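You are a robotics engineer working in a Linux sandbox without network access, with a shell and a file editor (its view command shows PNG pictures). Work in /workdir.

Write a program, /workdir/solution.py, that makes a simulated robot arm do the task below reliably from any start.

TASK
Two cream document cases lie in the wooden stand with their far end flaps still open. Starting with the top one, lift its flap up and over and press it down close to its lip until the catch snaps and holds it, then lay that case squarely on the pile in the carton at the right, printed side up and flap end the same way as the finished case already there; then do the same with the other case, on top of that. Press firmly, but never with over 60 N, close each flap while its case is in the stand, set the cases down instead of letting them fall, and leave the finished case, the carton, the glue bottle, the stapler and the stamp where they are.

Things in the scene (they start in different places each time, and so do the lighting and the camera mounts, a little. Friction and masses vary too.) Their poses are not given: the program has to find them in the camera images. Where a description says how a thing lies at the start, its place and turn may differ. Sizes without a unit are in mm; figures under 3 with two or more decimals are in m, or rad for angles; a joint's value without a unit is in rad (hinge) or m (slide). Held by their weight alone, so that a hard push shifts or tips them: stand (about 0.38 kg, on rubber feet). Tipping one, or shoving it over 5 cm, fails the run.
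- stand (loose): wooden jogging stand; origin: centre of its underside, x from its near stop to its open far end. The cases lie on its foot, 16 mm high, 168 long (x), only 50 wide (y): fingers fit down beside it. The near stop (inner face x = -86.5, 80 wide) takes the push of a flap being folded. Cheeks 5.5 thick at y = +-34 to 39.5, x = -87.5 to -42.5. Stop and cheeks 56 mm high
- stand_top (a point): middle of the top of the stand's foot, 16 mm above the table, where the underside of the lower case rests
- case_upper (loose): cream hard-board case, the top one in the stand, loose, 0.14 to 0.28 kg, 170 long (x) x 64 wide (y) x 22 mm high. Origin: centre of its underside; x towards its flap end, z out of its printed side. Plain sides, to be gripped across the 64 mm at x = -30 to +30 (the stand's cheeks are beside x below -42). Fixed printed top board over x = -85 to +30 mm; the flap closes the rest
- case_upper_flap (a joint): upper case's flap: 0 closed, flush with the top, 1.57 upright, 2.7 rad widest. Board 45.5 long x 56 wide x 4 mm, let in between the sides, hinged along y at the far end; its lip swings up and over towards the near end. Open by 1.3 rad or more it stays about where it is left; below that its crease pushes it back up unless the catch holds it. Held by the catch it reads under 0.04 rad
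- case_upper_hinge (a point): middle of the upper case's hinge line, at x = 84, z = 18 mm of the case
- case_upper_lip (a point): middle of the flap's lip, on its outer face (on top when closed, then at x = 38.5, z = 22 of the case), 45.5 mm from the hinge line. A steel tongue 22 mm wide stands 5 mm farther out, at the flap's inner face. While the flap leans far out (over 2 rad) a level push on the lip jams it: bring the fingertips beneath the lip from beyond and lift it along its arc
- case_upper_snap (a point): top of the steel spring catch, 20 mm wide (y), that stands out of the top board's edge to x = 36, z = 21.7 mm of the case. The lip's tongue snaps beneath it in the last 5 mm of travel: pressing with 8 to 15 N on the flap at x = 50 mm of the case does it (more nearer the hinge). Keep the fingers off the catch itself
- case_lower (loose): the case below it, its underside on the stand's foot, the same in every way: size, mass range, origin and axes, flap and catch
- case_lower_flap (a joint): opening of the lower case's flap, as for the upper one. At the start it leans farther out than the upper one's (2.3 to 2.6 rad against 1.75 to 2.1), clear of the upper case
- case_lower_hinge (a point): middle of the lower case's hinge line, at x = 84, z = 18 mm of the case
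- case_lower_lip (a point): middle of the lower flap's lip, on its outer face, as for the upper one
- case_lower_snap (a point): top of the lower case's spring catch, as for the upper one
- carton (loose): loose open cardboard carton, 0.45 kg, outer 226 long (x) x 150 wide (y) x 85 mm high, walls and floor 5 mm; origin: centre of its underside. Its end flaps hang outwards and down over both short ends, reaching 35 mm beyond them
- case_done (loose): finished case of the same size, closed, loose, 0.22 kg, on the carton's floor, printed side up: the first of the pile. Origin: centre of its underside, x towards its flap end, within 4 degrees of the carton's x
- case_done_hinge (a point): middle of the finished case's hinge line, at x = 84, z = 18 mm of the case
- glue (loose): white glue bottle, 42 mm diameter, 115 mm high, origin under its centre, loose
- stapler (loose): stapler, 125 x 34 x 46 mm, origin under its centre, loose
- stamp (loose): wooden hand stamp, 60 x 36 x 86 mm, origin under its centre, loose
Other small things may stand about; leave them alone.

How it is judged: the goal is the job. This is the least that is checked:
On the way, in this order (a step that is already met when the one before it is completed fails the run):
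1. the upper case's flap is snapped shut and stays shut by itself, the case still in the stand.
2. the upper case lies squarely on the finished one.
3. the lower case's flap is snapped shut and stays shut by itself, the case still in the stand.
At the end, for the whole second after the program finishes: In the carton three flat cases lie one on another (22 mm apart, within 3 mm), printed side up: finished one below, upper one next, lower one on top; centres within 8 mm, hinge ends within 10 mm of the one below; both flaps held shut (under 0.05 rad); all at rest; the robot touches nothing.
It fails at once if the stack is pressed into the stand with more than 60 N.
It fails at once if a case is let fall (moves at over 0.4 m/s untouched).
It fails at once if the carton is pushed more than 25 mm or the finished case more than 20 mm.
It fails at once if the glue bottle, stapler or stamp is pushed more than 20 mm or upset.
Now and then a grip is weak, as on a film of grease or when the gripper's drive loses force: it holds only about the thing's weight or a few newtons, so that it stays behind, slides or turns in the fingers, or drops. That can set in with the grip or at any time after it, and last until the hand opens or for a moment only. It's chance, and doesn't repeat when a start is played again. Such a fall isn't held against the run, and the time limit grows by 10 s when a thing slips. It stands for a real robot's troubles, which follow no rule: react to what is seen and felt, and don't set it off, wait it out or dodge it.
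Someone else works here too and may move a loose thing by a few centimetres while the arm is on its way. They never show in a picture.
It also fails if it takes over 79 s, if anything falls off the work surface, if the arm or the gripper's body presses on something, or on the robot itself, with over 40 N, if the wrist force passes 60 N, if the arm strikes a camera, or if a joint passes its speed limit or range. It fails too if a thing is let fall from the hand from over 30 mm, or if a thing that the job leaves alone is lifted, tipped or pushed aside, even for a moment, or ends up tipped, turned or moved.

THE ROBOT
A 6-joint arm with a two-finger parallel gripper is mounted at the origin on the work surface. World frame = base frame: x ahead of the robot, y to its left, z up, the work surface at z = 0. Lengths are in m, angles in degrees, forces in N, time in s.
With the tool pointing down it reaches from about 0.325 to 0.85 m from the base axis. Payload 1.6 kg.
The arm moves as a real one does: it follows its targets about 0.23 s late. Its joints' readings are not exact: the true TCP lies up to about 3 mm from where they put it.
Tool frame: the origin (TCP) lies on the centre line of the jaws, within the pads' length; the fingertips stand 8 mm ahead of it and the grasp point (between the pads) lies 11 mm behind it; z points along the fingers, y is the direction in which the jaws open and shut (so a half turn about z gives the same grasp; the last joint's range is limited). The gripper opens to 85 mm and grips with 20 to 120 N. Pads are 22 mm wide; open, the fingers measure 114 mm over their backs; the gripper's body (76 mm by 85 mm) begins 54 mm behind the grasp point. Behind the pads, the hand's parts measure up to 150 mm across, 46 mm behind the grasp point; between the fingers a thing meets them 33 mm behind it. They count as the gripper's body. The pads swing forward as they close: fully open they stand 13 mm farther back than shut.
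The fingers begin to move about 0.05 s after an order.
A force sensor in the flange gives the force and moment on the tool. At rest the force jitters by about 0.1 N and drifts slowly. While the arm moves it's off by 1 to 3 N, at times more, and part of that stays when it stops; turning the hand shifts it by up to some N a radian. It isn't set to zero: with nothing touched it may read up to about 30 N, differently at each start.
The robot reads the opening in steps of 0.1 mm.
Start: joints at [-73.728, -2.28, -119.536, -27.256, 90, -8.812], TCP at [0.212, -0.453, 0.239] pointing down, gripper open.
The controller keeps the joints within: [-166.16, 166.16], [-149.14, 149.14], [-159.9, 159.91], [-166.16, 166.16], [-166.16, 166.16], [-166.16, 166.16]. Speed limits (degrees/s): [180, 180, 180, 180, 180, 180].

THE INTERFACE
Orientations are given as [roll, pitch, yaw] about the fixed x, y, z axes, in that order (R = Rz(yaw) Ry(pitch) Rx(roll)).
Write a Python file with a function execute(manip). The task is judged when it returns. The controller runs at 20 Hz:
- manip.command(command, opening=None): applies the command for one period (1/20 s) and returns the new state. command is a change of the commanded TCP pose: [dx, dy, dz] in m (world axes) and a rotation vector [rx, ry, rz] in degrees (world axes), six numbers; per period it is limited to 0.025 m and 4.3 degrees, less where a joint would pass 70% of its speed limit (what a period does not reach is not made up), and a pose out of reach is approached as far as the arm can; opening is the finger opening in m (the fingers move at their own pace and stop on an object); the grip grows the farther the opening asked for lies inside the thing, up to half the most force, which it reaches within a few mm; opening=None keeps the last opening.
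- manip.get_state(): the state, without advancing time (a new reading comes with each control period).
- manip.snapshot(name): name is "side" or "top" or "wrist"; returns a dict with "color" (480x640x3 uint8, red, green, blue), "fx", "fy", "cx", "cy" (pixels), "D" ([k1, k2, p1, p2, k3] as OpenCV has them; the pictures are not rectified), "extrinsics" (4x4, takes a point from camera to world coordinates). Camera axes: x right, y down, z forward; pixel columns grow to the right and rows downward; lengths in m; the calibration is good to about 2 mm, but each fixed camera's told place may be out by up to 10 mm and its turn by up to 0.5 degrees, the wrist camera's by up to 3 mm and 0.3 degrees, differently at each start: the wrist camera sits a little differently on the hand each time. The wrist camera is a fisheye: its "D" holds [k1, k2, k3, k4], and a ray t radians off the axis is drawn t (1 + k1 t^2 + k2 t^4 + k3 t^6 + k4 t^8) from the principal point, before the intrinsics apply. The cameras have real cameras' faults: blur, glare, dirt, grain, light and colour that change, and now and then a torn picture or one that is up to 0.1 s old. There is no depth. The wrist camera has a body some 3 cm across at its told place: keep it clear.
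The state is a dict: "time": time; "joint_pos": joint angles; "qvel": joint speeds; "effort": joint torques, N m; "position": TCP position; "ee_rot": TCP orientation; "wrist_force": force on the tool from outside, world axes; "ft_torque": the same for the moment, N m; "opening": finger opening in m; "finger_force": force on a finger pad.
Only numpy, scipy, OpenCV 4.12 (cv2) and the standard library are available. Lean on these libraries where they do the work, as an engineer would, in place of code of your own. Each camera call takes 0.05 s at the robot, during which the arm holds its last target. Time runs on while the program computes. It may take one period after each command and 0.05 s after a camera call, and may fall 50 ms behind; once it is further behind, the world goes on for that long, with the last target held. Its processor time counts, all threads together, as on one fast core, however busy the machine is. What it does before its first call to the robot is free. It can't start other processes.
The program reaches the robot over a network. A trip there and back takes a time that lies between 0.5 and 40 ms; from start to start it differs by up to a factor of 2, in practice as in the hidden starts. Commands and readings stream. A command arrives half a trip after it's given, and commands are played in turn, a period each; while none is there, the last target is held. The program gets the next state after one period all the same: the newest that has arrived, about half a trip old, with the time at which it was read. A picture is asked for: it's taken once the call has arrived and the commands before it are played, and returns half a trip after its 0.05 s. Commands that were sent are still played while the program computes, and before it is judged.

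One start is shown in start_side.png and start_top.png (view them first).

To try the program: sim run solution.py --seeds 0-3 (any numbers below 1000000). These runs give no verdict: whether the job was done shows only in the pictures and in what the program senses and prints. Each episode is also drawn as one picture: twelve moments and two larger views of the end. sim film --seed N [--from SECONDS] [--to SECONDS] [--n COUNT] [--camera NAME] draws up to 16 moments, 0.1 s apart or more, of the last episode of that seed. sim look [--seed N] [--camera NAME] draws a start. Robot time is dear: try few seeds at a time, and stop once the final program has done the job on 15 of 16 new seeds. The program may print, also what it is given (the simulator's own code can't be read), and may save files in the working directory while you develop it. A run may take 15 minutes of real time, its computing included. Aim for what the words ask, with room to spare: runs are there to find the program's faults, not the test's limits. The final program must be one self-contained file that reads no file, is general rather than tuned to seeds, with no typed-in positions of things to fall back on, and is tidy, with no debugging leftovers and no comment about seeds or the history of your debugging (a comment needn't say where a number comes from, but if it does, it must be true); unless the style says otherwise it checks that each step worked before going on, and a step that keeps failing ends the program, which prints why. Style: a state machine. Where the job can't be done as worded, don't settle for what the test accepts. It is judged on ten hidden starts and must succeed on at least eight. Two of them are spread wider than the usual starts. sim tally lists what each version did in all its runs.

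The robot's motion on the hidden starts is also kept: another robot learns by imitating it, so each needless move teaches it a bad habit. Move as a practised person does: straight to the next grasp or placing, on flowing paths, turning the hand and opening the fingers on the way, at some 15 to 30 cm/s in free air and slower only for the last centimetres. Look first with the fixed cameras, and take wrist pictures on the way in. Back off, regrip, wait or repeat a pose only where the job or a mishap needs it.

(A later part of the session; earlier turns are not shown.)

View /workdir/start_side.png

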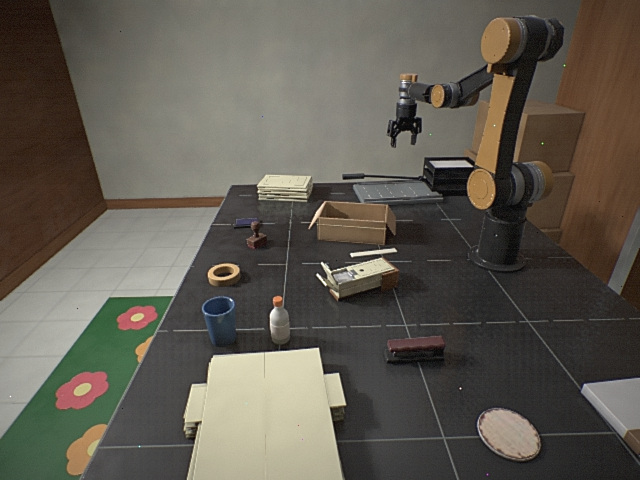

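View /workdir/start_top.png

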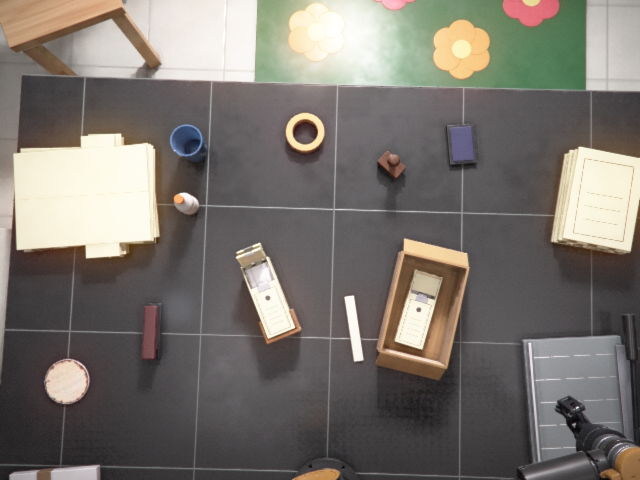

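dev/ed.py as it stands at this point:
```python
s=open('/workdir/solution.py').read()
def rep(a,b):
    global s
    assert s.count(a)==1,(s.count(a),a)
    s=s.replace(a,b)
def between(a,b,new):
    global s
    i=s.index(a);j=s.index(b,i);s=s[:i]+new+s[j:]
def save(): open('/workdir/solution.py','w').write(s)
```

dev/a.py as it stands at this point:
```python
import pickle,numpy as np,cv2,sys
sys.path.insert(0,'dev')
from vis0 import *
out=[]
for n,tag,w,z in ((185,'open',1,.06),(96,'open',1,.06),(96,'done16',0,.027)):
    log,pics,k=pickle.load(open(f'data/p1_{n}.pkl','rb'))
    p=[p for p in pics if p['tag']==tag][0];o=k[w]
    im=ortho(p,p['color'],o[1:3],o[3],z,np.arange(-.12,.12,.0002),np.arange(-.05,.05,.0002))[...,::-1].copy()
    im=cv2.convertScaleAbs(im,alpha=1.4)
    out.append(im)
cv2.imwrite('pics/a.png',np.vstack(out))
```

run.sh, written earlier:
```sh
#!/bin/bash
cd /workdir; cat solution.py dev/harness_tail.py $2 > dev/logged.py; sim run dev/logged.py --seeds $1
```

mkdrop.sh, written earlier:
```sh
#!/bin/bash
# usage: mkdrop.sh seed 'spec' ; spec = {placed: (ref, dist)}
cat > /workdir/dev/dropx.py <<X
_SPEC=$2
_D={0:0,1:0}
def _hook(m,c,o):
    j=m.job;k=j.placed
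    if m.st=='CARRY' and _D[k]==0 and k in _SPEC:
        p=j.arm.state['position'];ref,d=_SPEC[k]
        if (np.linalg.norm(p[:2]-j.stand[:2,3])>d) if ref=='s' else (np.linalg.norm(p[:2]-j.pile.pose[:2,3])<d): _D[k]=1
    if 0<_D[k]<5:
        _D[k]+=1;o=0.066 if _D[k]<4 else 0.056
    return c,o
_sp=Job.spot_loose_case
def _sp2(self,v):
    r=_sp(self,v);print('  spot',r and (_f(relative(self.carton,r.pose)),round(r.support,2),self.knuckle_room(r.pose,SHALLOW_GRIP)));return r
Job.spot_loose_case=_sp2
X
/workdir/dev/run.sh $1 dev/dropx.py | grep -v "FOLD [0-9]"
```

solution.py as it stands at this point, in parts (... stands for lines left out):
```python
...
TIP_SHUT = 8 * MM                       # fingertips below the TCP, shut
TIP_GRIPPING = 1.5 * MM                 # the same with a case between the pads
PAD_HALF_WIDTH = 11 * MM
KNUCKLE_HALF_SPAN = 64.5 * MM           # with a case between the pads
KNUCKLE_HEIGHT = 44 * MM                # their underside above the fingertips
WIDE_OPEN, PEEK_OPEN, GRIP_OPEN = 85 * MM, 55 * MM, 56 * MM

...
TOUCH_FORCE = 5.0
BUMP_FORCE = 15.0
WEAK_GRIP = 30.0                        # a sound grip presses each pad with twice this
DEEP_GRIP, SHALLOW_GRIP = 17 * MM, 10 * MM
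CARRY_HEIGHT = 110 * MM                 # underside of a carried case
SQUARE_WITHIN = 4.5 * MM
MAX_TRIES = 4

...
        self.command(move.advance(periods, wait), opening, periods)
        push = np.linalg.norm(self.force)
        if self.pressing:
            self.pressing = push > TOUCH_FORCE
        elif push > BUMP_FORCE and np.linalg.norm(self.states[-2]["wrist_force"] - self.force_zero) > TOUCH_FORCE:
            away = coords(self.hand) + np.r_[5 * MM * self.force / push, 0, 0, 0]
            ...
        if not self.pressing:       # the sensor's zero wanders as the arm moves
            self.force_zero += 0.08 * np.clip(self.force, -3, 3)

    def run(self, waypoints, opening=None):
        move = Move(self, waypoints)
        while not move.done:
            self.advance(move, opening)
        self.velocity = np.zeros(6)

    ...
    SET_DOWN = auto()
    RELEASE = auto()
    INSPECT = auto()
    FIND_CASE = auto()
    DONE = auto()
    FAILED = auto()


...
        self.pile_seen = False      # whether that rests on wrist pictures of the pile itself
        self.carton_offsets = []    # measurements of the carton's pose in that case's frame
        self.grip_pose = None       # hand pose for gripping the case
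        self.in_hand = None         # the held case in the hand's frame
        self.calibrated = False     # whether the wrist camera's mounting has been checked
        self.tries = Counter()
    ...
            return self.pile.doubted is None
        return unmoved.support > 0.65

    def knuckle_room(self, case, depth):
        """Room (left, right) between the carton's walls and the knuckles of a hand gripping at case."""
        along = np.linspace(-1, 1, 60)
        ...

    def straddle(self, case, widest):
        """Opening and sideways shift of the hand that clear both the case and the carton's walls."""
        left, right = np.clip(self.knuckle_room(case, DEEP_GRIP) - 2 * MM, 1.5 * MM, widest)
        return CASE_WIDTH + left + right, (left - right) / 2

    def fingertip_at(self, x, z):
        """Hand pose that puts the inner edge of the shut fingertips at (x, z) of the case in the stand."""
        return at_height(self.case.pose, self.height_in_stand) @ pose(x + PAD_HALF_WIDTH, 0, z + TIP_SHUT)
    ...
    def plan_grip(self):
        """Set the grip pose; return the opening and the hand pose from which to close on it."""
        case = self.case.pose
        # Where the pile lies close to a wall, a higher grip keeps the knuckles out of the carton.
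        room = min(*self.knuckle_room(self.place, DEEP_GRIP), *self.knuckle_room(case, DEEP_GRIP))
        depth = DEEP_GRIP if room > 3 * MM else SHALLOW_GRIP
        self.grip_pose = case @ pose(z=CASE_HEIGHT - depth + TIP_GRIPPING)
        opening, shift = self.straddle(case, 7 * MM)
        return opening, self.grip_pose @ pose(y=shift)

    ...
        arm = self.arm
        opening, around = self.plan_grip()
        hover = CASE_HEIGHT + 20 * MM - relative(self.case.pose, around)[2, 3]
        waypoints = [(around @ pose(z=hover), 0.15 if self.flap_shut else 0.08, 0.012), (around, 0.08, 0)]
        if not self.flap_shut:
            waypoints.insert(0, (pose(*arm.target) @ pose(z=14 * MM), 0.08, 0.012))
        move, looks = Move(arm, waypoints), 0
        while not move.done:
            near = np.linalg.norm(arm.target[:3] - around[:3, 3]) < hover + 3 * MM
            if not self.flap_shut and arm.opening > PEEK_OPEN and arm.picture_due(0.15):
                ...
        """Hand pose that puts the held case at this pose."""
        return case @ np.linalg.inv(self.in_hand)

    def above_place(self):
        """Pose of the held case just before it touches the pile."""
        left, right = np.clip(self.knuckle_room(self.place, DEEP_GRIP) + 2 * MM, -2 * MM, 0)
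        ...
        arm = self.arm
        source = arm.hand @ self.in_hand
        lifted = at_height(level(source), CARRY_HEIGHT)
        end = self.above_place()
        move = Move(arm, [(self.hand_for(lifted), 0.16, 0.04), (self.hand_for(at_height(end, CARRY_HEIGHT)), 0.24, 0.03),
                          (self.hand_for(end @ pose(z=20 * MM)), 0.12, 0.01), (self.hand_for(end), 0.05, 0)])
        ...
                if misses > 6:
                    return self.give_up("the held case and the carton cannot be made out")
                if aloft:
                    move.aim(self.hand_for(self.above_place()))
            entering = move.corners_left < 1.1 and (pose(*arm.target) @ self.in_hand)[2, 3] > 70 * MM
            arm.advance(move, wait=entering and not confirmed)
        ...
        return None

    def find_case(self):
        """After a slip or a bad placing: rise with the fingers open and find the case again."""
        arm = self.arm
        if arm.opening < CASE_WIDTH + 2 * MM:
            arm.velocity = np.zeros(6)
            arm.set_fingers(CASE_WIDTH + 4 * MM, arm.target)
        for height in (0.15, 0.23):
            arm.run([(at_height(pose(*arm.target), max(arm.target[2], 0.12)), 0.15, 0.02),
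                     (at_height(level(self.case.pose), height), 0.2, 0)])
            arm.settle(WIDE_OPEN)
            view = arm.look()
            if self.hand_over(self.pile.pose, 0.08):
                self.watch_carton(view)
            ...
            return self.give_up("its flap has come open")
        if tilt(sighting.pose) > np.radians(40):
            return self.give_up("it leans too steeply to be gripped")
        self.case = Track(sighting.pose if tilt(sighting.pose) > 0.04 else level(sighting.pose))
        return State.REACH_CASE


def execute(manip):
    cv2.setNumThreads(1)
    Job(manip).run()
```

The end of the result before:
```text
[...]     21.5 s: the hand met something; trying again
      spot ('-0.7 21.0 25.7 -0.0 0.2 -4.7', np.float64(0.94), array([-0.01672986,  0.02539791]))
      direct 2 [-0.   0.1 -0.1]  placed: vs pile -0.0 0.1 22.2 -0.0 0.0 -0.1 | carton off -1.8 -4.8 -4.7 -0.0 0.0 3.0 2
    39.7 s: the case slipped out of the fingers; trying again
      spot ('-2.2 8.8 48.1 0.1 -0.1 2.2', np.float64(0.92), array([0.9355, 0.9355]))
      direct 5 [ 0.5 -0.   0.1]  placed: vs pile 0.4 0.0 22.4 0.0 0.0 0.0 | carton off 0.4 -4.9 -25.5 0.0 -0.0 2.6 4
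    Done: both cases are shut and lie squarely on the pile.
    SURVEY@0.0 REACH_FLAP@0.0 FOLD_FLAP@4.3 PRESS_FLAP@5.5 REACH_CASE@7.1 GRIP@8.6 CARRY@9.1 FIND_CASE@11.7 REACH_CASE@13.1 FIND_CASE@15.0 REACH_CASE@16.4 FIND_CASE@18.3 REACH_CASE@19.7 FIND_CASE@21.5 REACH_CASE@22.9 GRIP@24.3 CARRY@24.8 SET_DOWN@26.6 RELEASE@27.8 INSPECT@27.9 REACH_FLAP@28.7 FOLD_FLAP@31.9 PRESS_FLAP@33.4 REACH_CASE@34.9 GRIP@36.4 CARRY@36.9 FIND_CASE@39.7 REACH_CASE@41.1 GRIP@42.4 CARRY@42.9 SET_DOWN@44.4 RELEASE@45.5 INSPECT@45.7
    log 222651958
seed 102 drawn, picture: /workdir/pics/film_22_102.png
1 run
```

```bash
cd /workdir; python3 dev/show.py 222436403 32.3 33.3;python3 dev/show.py 222436403 38.9 41.3 | awk 'NR%2'; python3 dev/show.py 222651958 14.0 15.0;python3 dev/show.py 222651958 23.7 25.6; python3 - <<'E'
import pickle,cv2,numpy as np
ims=[]
for k,n in (('222436403',(0,1)),('222546739',(1,2)),('222651958',(0,3))):
    L=pickle.load(open(f'data/r_{k}.pkl','rb'));P=[p for p in L['pics'] if p['st']=='FIND_CASE']
    ims+=[P[i]['color'][...,::-1] for i in n]
cv2.imwrite('pics/a.png',np.vstack([np.hstack(ims[:3]),np.hstack(ims[3:])]))
E
```

View /workdir/pics/a.png

```text
32.30 REACH_CASE cmd [ 498.4 -129.5   66.2] pos [ 496.3 -123.3  102.3] F [0. 0. 0.] o 72.5 ff 0.0
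32.35 REACH_CASE cmd [ 498.9 -130.6   59.2] pos [ 496.8 -124.3   95.4] F [0.  0.3 0.4] o 72.5 ff 0.0
32.40 REACH_CASE cmd [ 499.5 -131.6   52.1] pos [ 497.4 -125.4   88.4] F [ 0.4 -0.1  0.8] o 72.5 ff 0.0
32.45 REACH_CASE cmd [ 499.9 -132.5   45.5] pos [ 497.9 -126.4   81.4] F [ 0.8 -0.5  0.2] o 72.5 ff 0.0
32.50 REACH_CASE cmd [ 500.1 -132.9   39.6] pos [ 498.4 -127.5   74.4] F [0.8 0.1 0.5] o 72.5 ff 0.0
32.55 REACH_CASE cmd [ 500.2 -133.2   34.5] pos [ 498.9 -128.5   67.4] F [-0.5  0.1  0.6] o 72.5 ff 0.0
32.60 REACH_CASE cmd [ 500.3 -133.3   30.1] pos [ 499.4 -129.5   60.6] F [1.3 0.6 1.3] o 72.5 ff 0.0
32.65 REACH_CASE cmd [ 500.3 -133.3   26. ] pos [ 499.7 -130.4   54.1] F [1.1 0.4 0.7] o 72.5 ff 0.0
32.70 REACH_CASE cmd [ 500.3 -133.3   22. ] pos [ 499.9 -131.3   48. ] F [-0.   0.8 -0.1] o 72.5 ff 0.0
32.75 REACH_CASE cmd [ 500.3 -133.3   18. ] pos [ 499.9 -132.2   42.3] F [-0.2  1.   0.2] o 72.5 ff 0.0
32.80 REACH_CASE cmd [ 500.3 -133.3   14.7] pos [ 499.8 -133.1   37.2] F [ 0.5  1.3 -0.6] o 72.5 ff 0.0
32.85 REACH_CASE cmd [ 500.3 -133.3   13.2] pos [ 501.8 -133.4   34.9] F [-3.  11.7 21.2] o 72.5 ff 6.1
32.90 REACH_CASE cmd [ 500.3 -133.3   12.7] pos [ 503.7 -133.1   32.2] F [ 5.3 13.1 15.9] o 72.5 ff 0.0
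32.95 REACH_CASE cmd [ 504.6 -130.4   34.1] pos [ 500.5 -132.2   24.6] F [-1.4  0.6 -1.7] o 72.5 ff 0.0
33.00 REACH_CASE cmd [ 505.  -130.1   36. ] pos [ 500.  -132.3   20.9] F [ 0.4  1.  -0.2] o 72.5 ff 0.1
33.05 REACH_CASE cmd [ 505.  -130.1   36. ] pos [ 499.9 -132.5   20.1] F [-0.5  2.3 -0.8] o 72.5 ff 0.0
33.10 REACH_CASE cmd [ 505.  -130.1   36. ] pos [ 500.6 -132.4   22.2] F [-0.5  1.3 -0.3] o 72.5 ff 0.0
33.15 REACH_CASE cmd [ 505.  -130.1   36. ] pos [ 501.3 -132.2   25.4] F [ 0.1  0.6 -0.1] o 72.5 ff 0.0
33.20 REACH_CASE cmd [ 505.  -130.1   36. ] pos [ 502.1 -131.9   28.3] F [-0.3  1.1 -0.5] o 72.5 ff 0.0
33.25 REACH_CASE cmd [ 505.  -130.1   36. ] pos [ 502.9 -131.5   30.8] F [-0.   0.3 -0.5] o 72.5 ff 0.0
33.30 REACH_CASE cmd [ 505.  -130.1   36. ] pos [ 503.5 -131.    32.5] F [ 0.   1.  -0.2] o 72.5 ff 0.0
38.91 REACH_CASE cmd [ 500.4 -133.9   53.6] pos [ 501.6 -136.3   92.7] F [0. 0. 0.] o 72.5 ff 0.0
39.01 REACH_CASE cmd [ 500.3 -133.7   40.4] pos [ 501.5 -136.    77.8] F [-0.4 -0.5  1.1] o 72.5 ff 0.0
39.11 REACH_CASE cmd [ 500.3 -133.6   30.5] pos [ 501.4 -135.6   63.1] F [-0.9  0.8 -0. ] o 72.5 ff 0.0
39.21 REACH_CASE cmd [ 500.3 -133.6   22.4] pos [ 501.2 -135.3   49.8] F [-1.1  0.4 -0. ] o 72.5 ff 0.0
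39.31 REACH_CASE cmd [ 500.3 -133.6   14.8] pos [ 501.  -135.1   38.7] F [-0.9  0.   0. ] o 72.5 ff 0.0
39.41 REACH_CASE cmd [ 500.3 -133.6   12.3] pos [ 501.2 -134.8   29.4] F [-1.7  1.8  2. ] o 72.5 ff 0.0
39.51 REACH_CASE cmd [ 500.3 -133.6   12.3] pos [ 500.7 -134.4   21.4] F [-1.5  0.6  1.3] o 72.5 ff 0.0
39.61 REACH_CASE cmd [ 500.3 -133.6   12.3] pos [ 500.4 -134.3   16.7] F [-0.6  0.3  1.2] o 72.5 ff 0.0
39.71 GRIP cmd [ 500.6 -135.7   12.3] pos [ 500.3 -134.4   14.5] F [-1.   0.3  0.8] o 71.0 ff 0.0
39.81 GRIP cmd [ 500.7 -136.3   13. ] pos [ 500.  -134.8   13.3] F [-0.8  0.6  0.8] o 66.0 ff 0.0
39.91 GRIP cmd [ 500.7 -136.3   13. ] pos [ 499.8 -135.4   13. ] F [-2.3  0.   7.4] o 63.1 ff 30.8
40.01 GRIP cmd [ 500.7 -136.3   13. ] pos [ 500.4 -135.5   13.3] F [-1.7  0.5  4.7] o 62.4 ff 65.4
40.20 CARRY cmd [ 500.7 -136.3   14.1] pos [ 500.6 -135.6   13.3] F [-1.5  0.6  4.8] o 62.4 ff 65.4
40.30 CARRY cmd [ 500.7 -136.3   20.9] pos [ 500.7 -135.7   13.3] F [-1.7  0.4  6.7] o 62.4 ff 65.6
40.40 CARRY cmd [ 500.7 -136.2   34.7] pos [ 500.  -135.4   13.6] F [-0.5  0.4 -2.3] o 62.2 ff 65.6
40.50 CARRY cmd [ 500.6 -136.    50.7] pos [ 500.1 -136.    19.2] F [-0.6 -0.4 -2.9] o 62.2 ff 65.6
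40.60 CARRY cmd [ 500.6 -135.9   66.7] pos [ 500.5 -136.6   30.2] F [-0.6  0.3 -1.7] o 62.2 ff 65.6
40.70 CARRY cmd [ 500.6 -135.8   82.7] pos [ 500.1 -136.4   43.2] F [-0.1  0.1 -1.6] o 62.2 ff 65.6
40.80 CARRY cmd [ 500.9 -137.4   99.3] pos [ 499.7 -136.2   57.7] F [-0.8  0.4 -1.9] o 62.2 ff 65.6
40.90 CARRY cmd [ 502.3 -144.2  113.1] pos [ 499.9 -136.3   73.2] F [-0.5  0.  -2.5] o 62.2 ff 65.6
41.08 CARRY cmd [ 508.  -170.6  124.2] pos [ 502.5 -141.1  101. ] F [-0.6 -1.5 -0.7] o 62.2 ff 65.7
41.27 CARRY cmd [ 516.5 -211.7  124.4] pos [ 506.9 -161.3  117.3] F [ 0.1  1.5 -1.4] o 62.2 ff 65.7
14.03 REACH_CASE cmd [ 473.1 -218.4   65.2] pos [ 478.3 -212.6  101.2] F [0. 0. 0.] o 72.5 ff 0.0
14.08 REACH_CASE cmd [ 472.9 -218.7   60.1] pos [ 477.4 -213.8   94.1] F [ 0.5  1.1 -0.7] o 72.5 ff 0.0
14.13 REACH_CASE cmd [ 472.8 -218.8   55.7] pos [ 476.6 -215.1   87.1] F [-0.   1.2  0.7] o 72.5 ff 0.0
14.18 REACH_CASE cmd [ 472.8 -218.8   51.7] pos [ 475.7 -216.3   80.4] F [-1.1  0.1 -0.9] o 72.5 ff 0.0
14.23 REACH_CASE cmd [ 472.8 -218.8   47.7] pos [ 475.  -217.4   74.3] F [-0.4  0.2  0.5] o 72.5 ff 0.0
14.28 REACH_CASE cmd [ 472.8 -218.8   43.7] pos [ 474.2 -218.7   68.7] F [-0.6  1.4 -0.2] o 72.5 ff 0.0
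14.33 REACH_CASE cmd [ 472.8 -218.8   40.4] pos [ 473.6 -219.5   63.5] F [-0.4  0.4 -0.6] o 72.5 ff 0.0
14.38 REACH_CASE cmd [ 472.8 -218.8   39. ] pos [ 473.4 -219.8   58.8] F [-0.4  0.  -0.2] o 72.5 ff 0.0
14.43 REACH_CASE cmd [ 472.8 -218.8   38.5] pos [ 473.2 -219.9   54.3] F [-0.5  0.1  0.1] o 72.5 ff 0.0
14.48 REACH_CASE cmd [ 472.8 -218.8   38.5] pos [ 473.1 -219.9   50.3] F [-0.  -0.1 -0.1] o 72.5 ff 0.0
14.53 REACH_CASE cmd [ 472.8 -218.8   38.5] pos [ 472.9 -219.8   46.9] F [-0.3  0.8 -0.7] o 72.5 ff 0.0
14.58 REACH_CASE cmd [ 472.8 -218.8   38.5] pos [ 473.4 -219.5   45. ] F [-7.8  0.9 14.5] o 72.5 ff 6.2
14.63 REACH_CASE cmd [ 472.8 -218.8   38.5] pos [ 474.6 -219.6   44.6] F [-8.6  3.3 23.6] o 72.5 ff 9.4
14.68 REACH_CASE cmd [ 473.  -219.    49.3] pos [ 475.3 -219.8   44.5] F [-10.3   4.3  29.1] o 72.5 ff 11.6
14.73 REACH_CASE cmd [ 473.  -219.    49.3] pos [ 475.7 -219.9   44.4] F [-10.8   3.8  31. ] o 72.5 ff 12.6
14.78 REACH_CASE cmd [ 473.  -219.    49.3] pos [ 475.7 -219.8   44.6] F [-6.8  2.8 20.8] o 72.5 ff 8.2
14.83 REACH_CASE cmd [ 473.  -219.    49.3] pos [ 475.2 -219.7   45.2] F [ 0.  -0.5  7.1] o 72.5 ff 3.3
14.88 REACH_CASE cmd [ 473.  -219.    49.3] pos [ 474.5 -219.6   45.8] F [ 0.7 -1.6  1.1] o 72.5 ff 0.9
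14.93 REACH_CASE cmd [ 473.  -219.    49.3] pos [ 473.6 -219.4   46.2] F [-0.9 -0.8 -0.7] o 72.5 ff 0.2
14.98 REACH_CASE cmd [ 473.  -219.    49.3] pos [ 473.  -219.3   46.7] F [-0.5  0.3 -0.4] o 72.5 ff 0.0
23.73 REACH_CASE cmd [ 476.2 -219.4   69.7] pos [ 476.9 -218.2  107.3] F [0. 0. 0.] o 72.5 ff 0.0
23.77 REACH_CASE cmd [ 476.2 -219.5   64.1] pos [ 477.  -218.5  100.1] F [-0.8  0.2 -0.4] o 72.5 ff 0.0
23.82 REACH_CASE cmd [ 476.2 -219.5   59.2] pos [ 477.1 -218.7   92.9] F [-0.1 -0.2 -0.4] o 72.5 ff 0.0
23.88 REACH_CASE cmd [ 476.2 -219.5   55. ] pos [ 477.2 -219.    85.9] F [ 0.5 -0.2  0.6] o 72.5 ff 0.0
23.93 REACH_CASE cmd [ 476.2 -219.5   51. ] pos [ 477.2 -219.1   79.3] F [ 0.3 -0.3  0.1] o 72.5 ff 0.0
23.98 REACH_CASE cmd [ 476.2 -219.5   47. ] pos [ 477.2 -219.3   73.2] F [ 0.3 -0.6 -0.1] o 72.5 ff 0.0
24.02 REACH_CASE cmd [ 476.2 -219.5   43.1] pos [ 477.2 -219.5   67.7] F [ 0.6 -0.7 -0.2] o 72.5 ff 0.0
24.07 REACH_CASE cmd [ 476.2 -219.5   40.4] pos [ 477.1 -219.7   62.7] F [ 1.2  0.  -0.7] o 72.5 ff 0.0
24.12 REACH_CASE cmd [ 476.2 -219.5   39.3] pos [ 477.1 -219.8   58. ] F [ 0.4 -0.3 -0.7] o 72.5 ff 0.0
24.18 REACH_CASE cmd [ 476.2 -219.5   39.2] pos [ 477.  -219.9   53.6] F [0.2 0.8 0.1] o 72.5 ff 0.0
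24.23 REACH_CASE cmd [ 476.2 -219.5   39.2] pos [ 476.8 -219.9   49.7] F [ 0.2 -0.   0.4] o 72.5 ff 0.0
24.27 REACH_CASE cmd [ 476.2 -219.5   39.2] pos [ 476.5 -220.1   46.6] F [0.2 0.4 0.2] o 72.5 ff 0.0
24.32 REACH_CASE cmd [ 476.2 -219.5   39.2] pos [ 476.9 -220.3   45. ] F [-3.   1.9 12.7] o 72.5 ff 4.9
24.38 GRIP cmd [ 476.2 -218.2   39.2] pos [ 477.7 -220.6   44.7] F [-6.6  3.5 22.2] o 72.5 ff 8.7
24.43 GRIP cmd [ 476.1 -217.5   39.2] pos [ 478.5 -220.6   44.6] F [-3.6  3.5 24.1] o 71.2 ff 9.9
24.48 GRIP cmd [ 476.1 -217.1   39.2] pos [ 479.4 -220.1   44.8] F [-5.1  6.4 29.5] o 66.6 ff 11.1
24.52 GRIP cmd [ 476.1 -216.8   39.9] pos [ 479.5 -220.2   44.7] F [-7.1  4.4 30. ] o 66.1 ff 11.7
24.57 GRIP cmd [ 476.1 -216.8   39.9] pos [ 479.8 -220.1   44.8] F [-5.1  6.5 31.2] o 65.0 ff 12.2
24.62 GRIP cmd [ 476.1 -216.8   39.9] pos [ 480.1 -220.1   45.1] F [-4.4  4.  25.6] o 63.2 ff 25.5
24.68 GRIP cmd [ 476.1 -216.8   39.9] pos [ 480.4 -220.6   45.5] F [-1.8  1.6 25. ] o 61.9 ff 62.7
24.73 GRIP cmd [ 476.1 -216.8   39.9] pos [ 480.4 -220.7   45.6] F [ 1.1 -0.3 21.4] o 61.8 ff 63.5
24.77 GRIP cmd [ 476.1 -216.8   39.9] pos [ 480.4 -220.7   45.6] F [ 1.5 -1.  21.1] o 61.8 ff 63.5
24.92 CARRY cmd [ 476.1 -216.8   41. ] pos [ 480.3 -220.8   45.6] F [ 2.4 -1.3 20.8] o 61.8 ff 63.3
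24.97 CARRY cmd [ 476.3 -217.    43.4] pos [ 480.3 -220.7   45.6] F [ 2.2 -1.3 21. ] o 61.8 ff 63.3
25.02 CARRY cmd [ 476.5 -217.1   47.7] pos [ 480.3 -220.7   45.6] F [ 2.4 -1.2 21.1] o 61.8 ff 63.3
25.07 CARRY cmd [ 476.7 -217.4   53.8] pos [ 480.1 -220.8   45.6] F [ 3.8 -2.2 15.9] o 61.8 ff 63.8
25.12 CARRY cmd [ 477.1 -217.7   61.5] pos [ 479.2 -220.6   45.7] F [ 4.8 -3.3 10.7] o 61.8 ff 64.7
25.17 CARRY cmd [ 477.5 -218.1   69.5] pos [ 477.5 -219.9   45.8] F [ 2.9 -0.9 -0.1] o 61.6 ff 66.5
25.22 CARRY cmd [ 477.8 -218.5   77.5] pos [ 475.7 -219.    46.9] F [-0.1  0.5 -4.4] o 61.6 ff 65.5
25.27 CARRY cmd [ 478.2 -218.8   85.4] pos [ 475.  -218.6   50.5] F [ 1.1  0.3 -4.3] o 61.6 ff 65.6
25.32 CARRY cmd [ 478.6 -219.2   93.5] pos [ 474.7 -218.4   55.6] F [-0.5  0.4 -4.2] o 61.6 ff 65.6
25.37 CARRY cmd [ 479.  -219.7  101.8] pos [ 474.7 -218.4   61.6] F [-1.   1.1 -3.5] o 61.6 ff 65.6
25.42 CARRY cmd [ 479.5 -220.5  110.7] pos [ 475.2 -218.6   68.5] F [-0.4  0.4 -3.5] o 61.6 ff 65.6
25.47 CARRY cmd [ 480.1 -221.5  118.6] pos [ 475.8 -218.8   75.9] F [ 0.5  0.9 -3.9] o 61.6 ff 65.6
25.52 CARRY cmd [ 480.6 -222.9  124.6] pos [ 476.3 -219.1   83.5] F [ 0.1  0.4 -3.5] o 61.6 ff 65.6
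25.57 CARRY cmd [ 481.2 -224.6  128.5] pos [ 477.  -219.4   91.4] F [-0.2 -0.1 -2.6] o 61.6 ff 65.6
```

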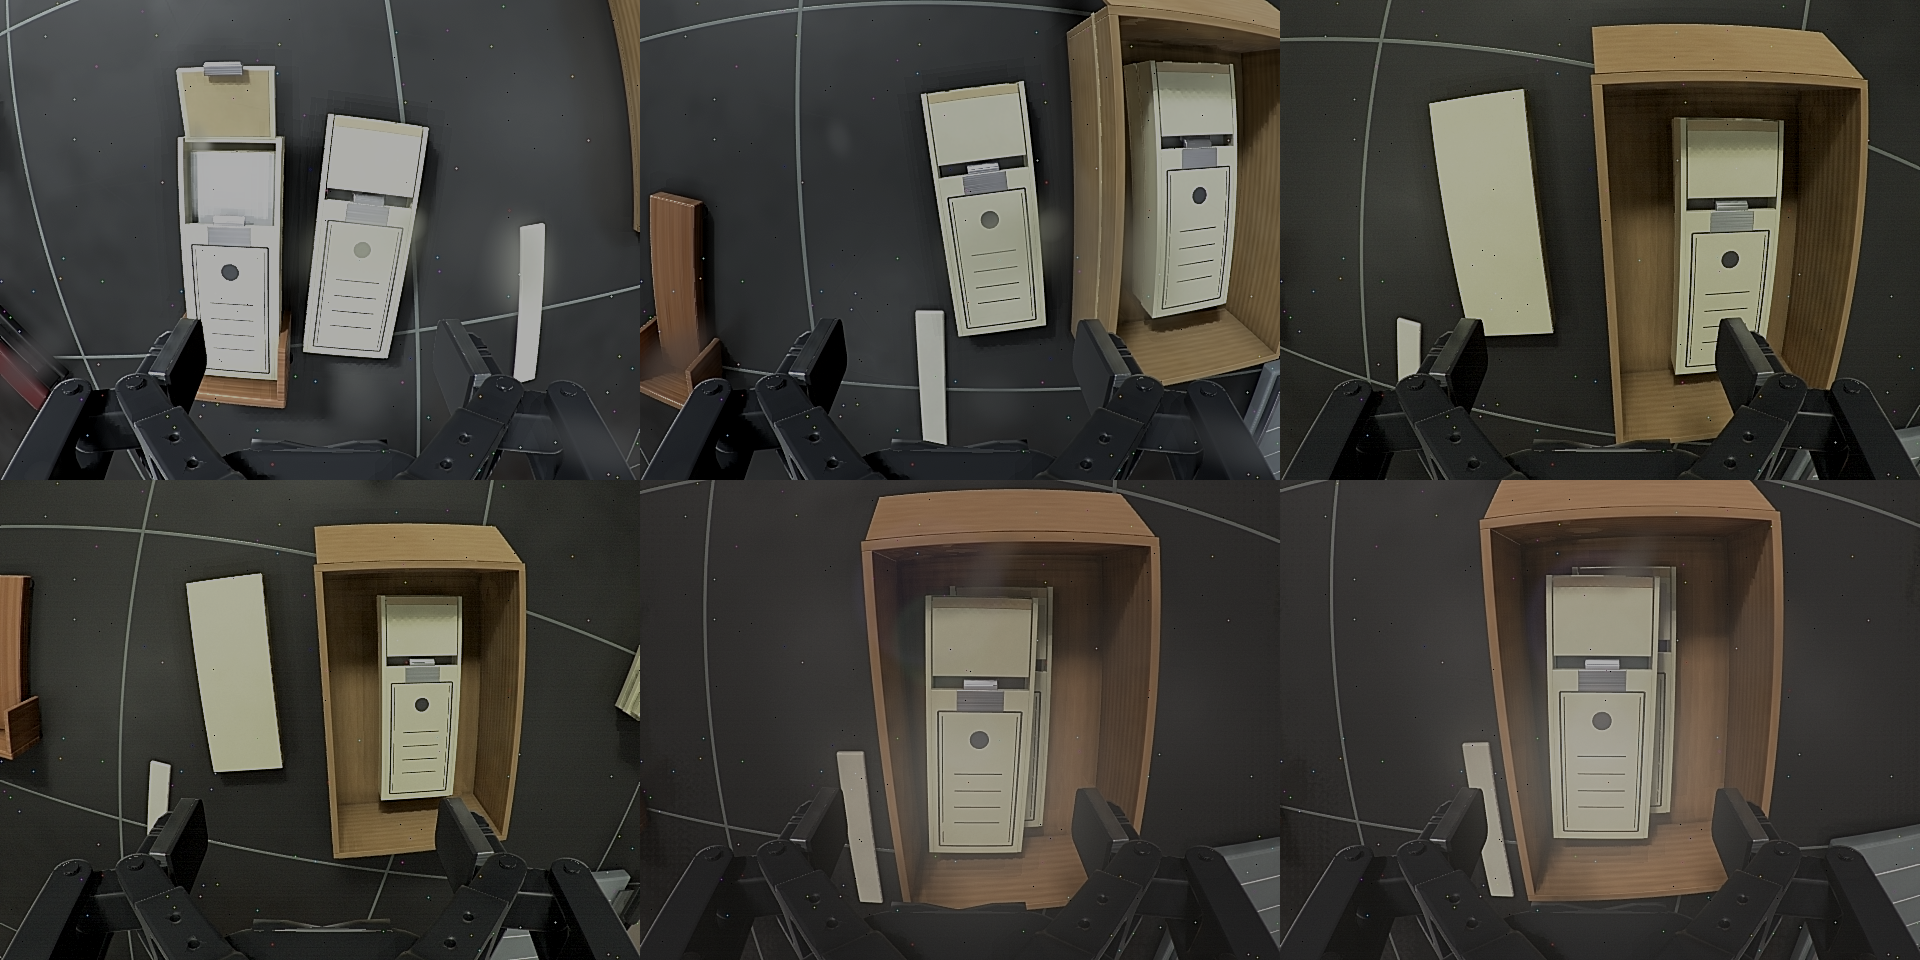

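```bash
cd /workdir; python3 - <<'E'
import sys;sys.path.insert(0,'dev')
from ed import *
rep("KNUCKLE_HALF_SPAN = 64.5 * MM           # with a case between the pads\nKNUCKLE_HEIGHT = 44 * MM ","FINGER_HALF_SPAN = 50 * MM              # over the fingers' backs, with a case between the pads\nKNUCKLE_HALF_SPAN = 64.5 * MM           # the same over the knuckles\nKNUCKLE_HEIGHT = 45 * MM ")
rep("17 * MM, 10 * MM","17 * MM, 8 * MM")
rep("        self.in_hand = None  ","        self.depth = DEEP_GRIP      # how far below its top the fingertips reach then\n        self.in_hand = None  ")
between("    def knuckle_room","    def fingertip_at",'''    def finger_room(self, case, depth):
        """Free room (left, right) beside a hand that grips a case at this pose."""
        rims = [transform(self.carton, rectangle(-0.113 + wall, 0.113 - wall, 0.075 - wall, CARTON_RIM))
                for wall in (0, 5 * MM)]
        if case[2, 3] < STAND_TOP / 2:      # it lies on the table, perhaps beside the stand
            rims.append(transform(at_height(self.stand, 0), rectangle(-0.092, 0.085, 0.033, 0.038)))
        x, y, z = transform(np.linalg.inv(case), np.vstack(rims)).T
        room = np.abs(y) - np.where(z > CASE_HEIGHT - depth + KNUCKLE_HEIGHT, KNUCKLE_HALF_SPAN, FINGER_HALF_SPAN)
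        beside = (np.abs(x) < 18 * MM) & (z > CASE_HEIGHT - depth)
        return np.array([room[beside & (side * y > 0)].min(initial=1) for side in (1, -1)])

    def straddle(self, case, widest):
        """Opening and sideways shift of the hand that clear both the case and what stands beside it."""
        left, right = np.clip(self.finger_room(case, self.depth) - 2 * MM, 1.5 * MM, widest)
        return CASE_WIDTH + left + right, (left - right) / 2

''')
rep('''def fan(''','''def rectangle(near, far, half_width, z):
    """Closely spaced points around a level rectangle."""
    corners = np.array([(near, -half_width, z), (far, -half_width, z), (far, half_width, z), (near, half_width, z)])
    return np.linspace(corners, np.roll(corners, 1, axis=0), 50).reshape(-1, 3)


def fan(''')
between("        # Where the pile lies close","        opening, shift = self.straddle(case, 7",'''        # Close to a wall, a higher grip keeps the knuckles above the carton's rim.
        room = min(*self.finger_room(self.place, DEEP_GRIP), *self.finger_room(case, DEEP_GRIP))
        self.depth = DEEP_GRIP if room > 3 * MM else SHALLOW_GRIP
        self.grip_pose = case @ pose(z=CASE_HEIGHT - self.depth + TIP_GRIPPING)
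''')
between("    def above_place","    def carry","")
rep("end = self.above_place()","end = self.place @ pose(z=HOVER)")
rep("self.hand_for(self.above_place())","self.hand_for(self.place @ pose(z=HOVER))")
rep("SQUARE_WITHIN =","HOVER = 2.5 * MM                        # the last stretch before a contact is gone by feel\nSQUARE_WITHIN =")
rep("""        waypoints = [(around @ pose(z=hover), 0.15 if self.flap_shut else 0.08, 0.012), (around, 0.08, 0)]
        if not self.flap_shut:
            waypoints.insert(0, (pose(*arm.target) @ pose(z=14 * MM), 0.08, 0.012))
        move, looks = Move(arm, waypoints), 0
""","""        if self.flap_shut:      # coming down from a look for a case that slipped
            first, speed = around @ pose(z=0.12 - around[2, 3]), 0.15
        else:
            first, speed = pose(*arm.target) @ pose(z=14 * MM), 0.08
        move = Move(arm, [(first, speed, 0.012), (around @ pose(z=hover), speed, 0.012), (around, 0.08, 0)])
        looks = 0
""")
between("        if arm.opening < CASE_WIDTH + 2 * MM:","        for height in (0.15",'''        if arm.state["finger_force"] > TOUCH_FORCE and arm.opening > GRIP_OPEN:
            arm.set_fingers(arm.opening + 6 * MM, arm.target)
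''')
rep("""            arm.run([(at_height(pose(*arm.target), max(arm.target[2], 0.12)), 0.15, 0.02),
                     (at_height(level(self.case.pose), height), 0.2, 0)])
            arm.settle(WIDE_OPEN)
""","""            move = Move(arm, [(at_height(pose(*arm.target), max(arm.target[2], 0.12)), 0.15, 0.02),
                              (at_height(level(self.case.pose), height), 0.2, 0)])
            while not move.done:
                arm.advance(move, WIDE_OPEN if arm.state["position"][2] > CARTON_RIM else None)
            arm.settle(WIDE_OPEN)
""")
rep('''"""After a slip or a bad placing: rise with the fingers open and find the case again."""
        arm = self.arm
''','''"""After a slip or a bad placing: rise, open the fingers and find the case again."""
        arm = self.arm
        arm.velocity = np.zeros(6)
''')
rep("""level(sighting.pose))
        return State.REACH_CASE
""","""level(sighting.pose))
        if self.finger_room(self.case.pose, SHALLOW_GRIP).min() < 2 * MM:
            return self.retry("the fingers have no room beside the case", State.SLIDE_CLEAR)
        return State.REACH_CASE

    def slide_clear(self):
        \"\"\"Draw the case away from what it lies next to, with the shut fingertips on its top board.\"\"\"
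        arm = self.arm
        left, right = self.finger_room(self.case.pose, SHALLOW_GRIP)
        away = 1 if right < left else -1
        spot = self.case.pose @ pose(y=away * 12 * MM, z=CASE_HEIGHT + TIP_SHUT + HOVER)
        arm.run([(at_height(spot, 0.12), 0.15, 0.015), (spot @ pose(z=0.02), 0.1, 0.005), (spot, 0.04, 0)], 0.0)
        height = arm.push_down(TOUCH_FORCE, HOVER, spot[2, 3] - 10 * MM)
        if height is not None:
            pressed = at_height(pose(*arm.target), height - 1 * MM)
            arm.run([(pressed, 0.03, 0), (pressed @ pose(y=away * (9 * MM - min(left, right))), 0.04, 0)], feel=False)
            arm.settle()
        return State.FIND_CASE
""")
rep("    FIND_CASE = auto()\n","    FIND_CASE = auto()\n    SLIDE_CLEAR = auto()\n")
rep("""    def run(self, waypoints, opening=None):
        move = Move(self, waypoints)
        while not move.done:
""","""    def run(self, waypoints, opening=None, feel=True):
        \"\"\"A whole move; without feel, contact is expected all the way.\"\"\"
        move = Move(self, waypoints)
        while not move.done:
            self.pressing |= not feel
""")
rep("self.pressing = push > TOUCH_FORCE","self.pressing = bool(push > TOUCH_FORCE)")
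save()
E
sed -i 's/knuckle_room/finger_room/' dev/mkdrop.sh
cat > dev/t6.py <<'E'
import sys,pickle,glob;sys.path.insert(0,'.')
from solution import *
np.set_printoptions(precision=1,suppress=True,linewidth=200)
f=lambda T:coords(T)[[0,1,5]]*[1e3,1e3,57.3]
for fn in sys.argv[1:]:
    L=pickle.load(open(fn,'rb'));E=L['ev'];st=lambda e:L['pics'][e[0]]['st']
    c=[e for e in E if e[1]=='case' and e[3]>.7];k=[e for e in E if e[1]=='carton' and e[3]>.7 and e[4]<.25]
    if len(c)<3 or len(k)<2: continue
    print(fn,'stand first',f(c[1][2])-f(c[0][2]),'last',f(c[-1][2])-f(c[0][2]),'| carton',f(k[-1][2])-f(k[0][2]))
E
python3 dev/t6.py data/r_*.pkl
```

```bash
cd /workdir; dev/mkdrop.sh 102 "{0:('p',0.09),1:('p',0.185)}"; dev/run.sh 28,104,105,106
```

```text
data/r_221736201.pkl stand first [-3.2  8.3  0.4] last [-5.8  8.6 -0.1] | carton [-5.5 10.3 -0.3]
data/r_221855380.pkl stand first [-17.8  -6.4  -0.1] last [-24.   -8.   -0.7] | carton [-19.9  -4.   -0.1]
data/r_221857753.pkl stand first [-12.9   8.2   0.4] last [-18.6   7.2   0.6] | carton [-14.2   9.1  -0.1]
data/r_221857885.pkl stand first [ 0.5 -0.5  0. ] last [-2.3  2.1 -0.6] | carton [14.7  1.7 -0.3]
data/r_222085416.pkl stand first [-0.7  5.2  0.1] last [-4.   6.2 -0.5] | carton [-2.   6.3 -0.4]
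data/r_222088827.pkl stand first [-14.2  -3.6  -0.2] last [-17.   -3.4  -0.2] | carton [-15.6  -1.4  -0.3]
data/r_222089117.pkl stand first [ 4.6 -0.4  0.8] last [ 1.5 -0.5  0.3] | carton [ 6.2 -2.2  0.5]
data/r_222089121.pkl stand first [ 4.3 -9.2 -0.3] last [  1.  -10.   -0.3] | carton [-0.8 -7.1 -0.6]
data/r_222255317.pkl stand first [-5.8  2.8  0.7] last [-8.2  1.8  0.1] | carton [-5.7  2.  -0. ]
data/r_222255556.pkl stand first [ -5.  -18.9  -0.4] last [ -8.5 -20.   -1.1] | carton [ -5.6 -17.6  -0.2]
data/r_222256525.pkl stand first [-10.4  -6.2   0.3] last [-13.9  -6.8  -0.2] | carton [-12.8  -5.   -0.2]
data/r_222256634.pkl stand first [ 0.3 15.4  0.1] last [-4.5 16.  -0.4] | carton [-1.3 14.9 -0.3]
data/r_222335339.pkl stand first [-3.   8.3  0.4] last [-5.4  7.8  0. ] | carton [-5.3  9.6 -0.3]
data/r_222436403.pkl stand first [ 0.2 16.   0.2] last [-3.6 15.3  0.5] | carton [ 0.4 10.4 -0.4]
data/r_222546739.pkl stand first [-5.9  3.1  0.8] last [-8.2  1.9 -0. ] | carton [-5.6  1.6  0. ]
data/r_222651958.pkl stand first [-10.4  -6.2   0.3] last [-14.   -7.   -0.1] | carton [-10.4  -5.6  -1.3]
```

```text
seed 102: ran (49.38 s, 0.48 s of it while the program computed)
  peaks (forces smoothed over 0.04 s; joint_speed as a share of its limit): {'wrist_N': 24.18, 'joint_speed': 0.23}
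  printed:
    11.7 s: the case slipped out of the fingers; trying again
      spot ('0.3 20.6 25.9 -0.2 0.0 -2.3', np.float64(0.92), array([-0.01601068,  0.04032789]))
    12.9 s: the fingers have no room beside the case; trying again
      spot ('0.7 -0.8 25.3 -0.0 0.3 -2.3', np.float64(0.92), array([0.00574919, 0.00407929]))
      direct 2 [-0.1  0.2 -0.2]  placed: vs pile -0.1 0.2 22.2 -0.0 -0.0 -0.1 | carton off -1.6 -5.1 -5.1 -0.0 0.0 2.8 2
    34.1 s: the case slipped out of the fingers; trying again
      spot ('2.1 108.2 2.4 -0.0 2.6 -0.6', np.float64(0.99), array([ 0.18787375, -0.03149767]))
    35.4 s: the fingers have no room beside the case; trying again
      spot ('2.9 146.6 2.3 -5.5 -0.1 -4.2', np.float64(0.91), array([0.14537987, 0.01380023]))
      direct 7 [ 0.9  0.6 -0.2]  placed: vs pile 0.7 0.2 22.8 -0.0 0.0 0.0 | carton off -1.5 -3.7 -25.3 0.0 -0.0 3.2 4
    Done: both cases are shut and lie squarely on the pile.
    SURVEY@0.0 REACH_FLAP@0.0 FOLD_FLAP@4.4 PRESS_FLAP@5.6 REACH_CASE@7.2 GRIP@8.6 CARRY@9.1 FIND_CASE@11.7 SLIDE_CLEAR@12.9 FIND_CASE@16.4 REACH_CASE@17.8 GRIP@19.2 CARRY@19.7 SET_DOWN@21.5 RELEASE@22.6 INSPECT@22.8 REACH_FLAP@23.6 FOLD_FLAP@26.8 PRESS_FLAP@28.3 REACH_CASE@29.8 GRIP@31.3 CARRY@31.8 FIND_CASE@34.1 SLIDE_CLEAR@35.4 FIND_CASE@39.6 REACH_CASE@41.2 GRIP@43.0 CARRY@43.5 SET_DOWN@45.8 RELEASE@46.9 INSPECT@47.0
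    log 222851011
seed 102 drawn, picture: /workdir/pics/film_23_102.png
1 run
seed 28: ran (31.16 s, 0.16 s of it while the program computed)
  peaks (forces smoothed over 0.04 s; joint_speed as a share of its limit): {'wrist_N': 24.0, 'joint_speed': 0.23}
  printed:
      direct 3 [ 0.7  0.1 -0.1]  placed: vs pile 1.0 0.6 20.8 -0.0 -0.0 -0.0 | carton off -2.6 10.1 -6.7 -0.0 0.0 1.2 3
      direct 2 [0.8 0.2 0. ]  placed: vs pile 0.9 0.3 23.2 0.0 0.0 0.0 | carton off -3.6 9.6 -25.7 -0.0 0.0 1.2 2
    Done: both cases are shut and lie squarely on the pile.
    SURVEY@0.0 REACH_FLAP@0.0 FOLD_FLAP@4.5 PRESS_FLAP@5.7 REACH_CASE@7.6 GRIP@9.0 CARRY@9.5 SET_DOWN@13.0 RELEASE@14.1 INSPECT@14.3 REACH_FLAP@15.1 FOLD_FLAP@18.7 PRESS_FLAP@20.3 REACH_CASE@22.0 GRIP@23.5 CARRY@24.0 SET_DOWN@27.5 RELEASE@28.6 INSPECT@28.8
    log 222973519
      FOLD 4, PRES 24, carry-end 1 ff 64, SET 2/9, REL 2/12, INS 1/2, FOLD 4, PRES 24, carry-end 7 ff 64, SET 2/10, REL 3/12, INS 2/4 | mount [ 0.  -2.1 -0.1] | bad fits 3 / 50
seed 104: ran (31.15 s, 0.14 s of it while the program computed)
  peaks (forces smoothed over 0.04 s; joint_speed as a share of its limit): {'wrist_N': 23.45, 'joint_speed': 0.22}
  printed:
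      direct 2 [ 0.2  0.3 -0. ]  placed: vs pile 0.2 0.3 22.2 -0.0 0.0 -0.0 | carton off -7.5 1.5 -0.9 -0.0 -0.0 2.0 2
      direct 4 [0.8 0.2 0.1]  placed: vs pile 0.7 0.2 22.7 -0.0 0.0 0.0 | carton off -7.1 0.1 -25.0 0.0 -0.0 2.2 3
    Done: both cases are shut and lie squarely on the pile.
    SURVEY@0.0 REACH_FLAP@0.0 FOLD_FLAP@4.6 PRESS_FLAP@5.8 REACH_CASE@7.6 GRIP@9.1 CARRY@9.6 SET_DOWN@13.2 RELEASE@14.3 INSPECT@14.5 REACH_FLAP@15.3 FOLD_FLAP@18.8 PRESS_FLAP@20.4 REACH_CASE@22.0 GRIP@23.5 CARRY@24.0 SET_DOWN@27.4 RELEASE@28.6 INSPECT@28.8
    log 222976484
      FOLD 4, PRES 24, carry-end 5 ff 64, SET 2/8, REL 1/10, INS 1/2, FOLD 2, PRES 23, carry-end 8 ff 64, SET 2/9, REL 2/11, INS 1/3 | mount [ 0.  -1.6 -2. ] | bad fits 0 / 51
seed 105: ran (32.11 s, 0.16 s of it while the program computed)
  peaks (forces smoothed over 0.04 s; joint_speed as a share of its limit): {'wrist_N': 23.24, 'joint_speed': 0.2}
  printed:
      jump t=3.5 REACH_FLAP w=0.0 -16.1 -16.3 3.3 -0.0 0.0 0.9
      direct 3 [ 0.6  1.5 -0.3]  placed: vs pile -0.1 0.5 20.1 -0.0 0.0 -0.2 | carton off -4.1 -3.5 -4.3 -0.0 -0.0 -0.4 2
      direct 4 [0.5 0.4 0.1]  placed: vs pile 0.4 0.4 22.4 -0.0 0.0 0.0 | carton off -4.0 -4.0 -25.6 0.0 -0.0 -0.2 2
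    Done: both cases are shut and lie squarely on the pile.
    SURVEY@0.0 REACH_FLAP@0.0 FOLD_FLAP@4.8 PRESS_FLAP@6.0 REACH_CASE@7.9 GRIP@9.3 CARRY@9.8 SET_DOWN@13.6 RELEASE@14.7 INSPECT@14.9 REACH_FLAP@15.7 FOLD_FLAP@19.4 PRESS_FLAP@20.9 REACH_CASE@22.6 GRIP@24.2 CARRY@24.7 SET_DOWN@28.3 RELEASE@29.6 INSPECT@29.8
    log 222976689
      FOLD 4, PRES 23, carry-end 2 ff 64, SET 2/8, REL 3/10, INS 1/3, FOLD 3, PRES 24, carry-end 5 ff 36, SET 1/6, REL 1/6, INS 1/2 | mount [ 0.   1.7 -1.9] | bad fits 0 / 53
seed 106: ran (30.67 s, 0.17 s of it while the program computed)
  peaks (forces smoothed over 0.04 s; joint_speed as a share of its limit): {'wrist_N': 25.9, 'joint_speed': 0.23}
  printed:
      direct 2 [0.6 0.9 0. ]  placed: vs pile 0.4 0.8 20.8 -0.0 -0.0 0.1 | carton off -1.8 -1.7 -3.4 -0.0 -0.0 2.0 2
    23.2 s: the grip is weak; trying again
      direct 3 [ 0.9  0.5 -0. ]  placed: vs pile 0.8 0.4 22.6 -0.0 0.0 0.0 | carton off -1.7 -2.9 -25.6 0.0 -0.0 2.1 3
    Done: both cases are shut and lie squarely on the pile.
    SURVEY@0.0 REACH_FLAP@0.0 FOLD_FLAP@4.5 PRESS_FLAP@5.7 REACH_CASE@7.3 GRIP@8.8 CARRY@9.3 SET_DOWN@12.5 RELEASE@13.6 INSPECT@13.8 REACH_FLAP@14.6 FOLD_FLAP@17.9 PRESS_FLAP@19.4 REACH_CASE@21.0 GRIP@22.6 CARRY@23.1 REGRIP@23.2 GRIP@23.4 CARRY@23.8 SET_DOWN@27.0 RELEASE@28.2 INSPECT@28.4
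    log 222976625
      FOLD 5, PRES 25, carry-end 1 ff 64, SET 2/10, REL 3/12, INS 1/3, FOLD 3, PRES 25, carry-end 0 ff 11, carry-end 4 ff 21, SET 3/11, REL 3/13, INS 1/2 | mount [ 0.  -0.6 -2.3] | bad fits 2 / 50
seed 28 drawn, picture: /workdir/pics/film_27_28.png
seed 104 drawn, picture: /workdir/pics/film_27_104.png
seed 105 drawn, picture: /workdir/pics/film_27_105.png
seed 106 drawn, picture: /workdir/pics/film_27_106.png
4 run
```

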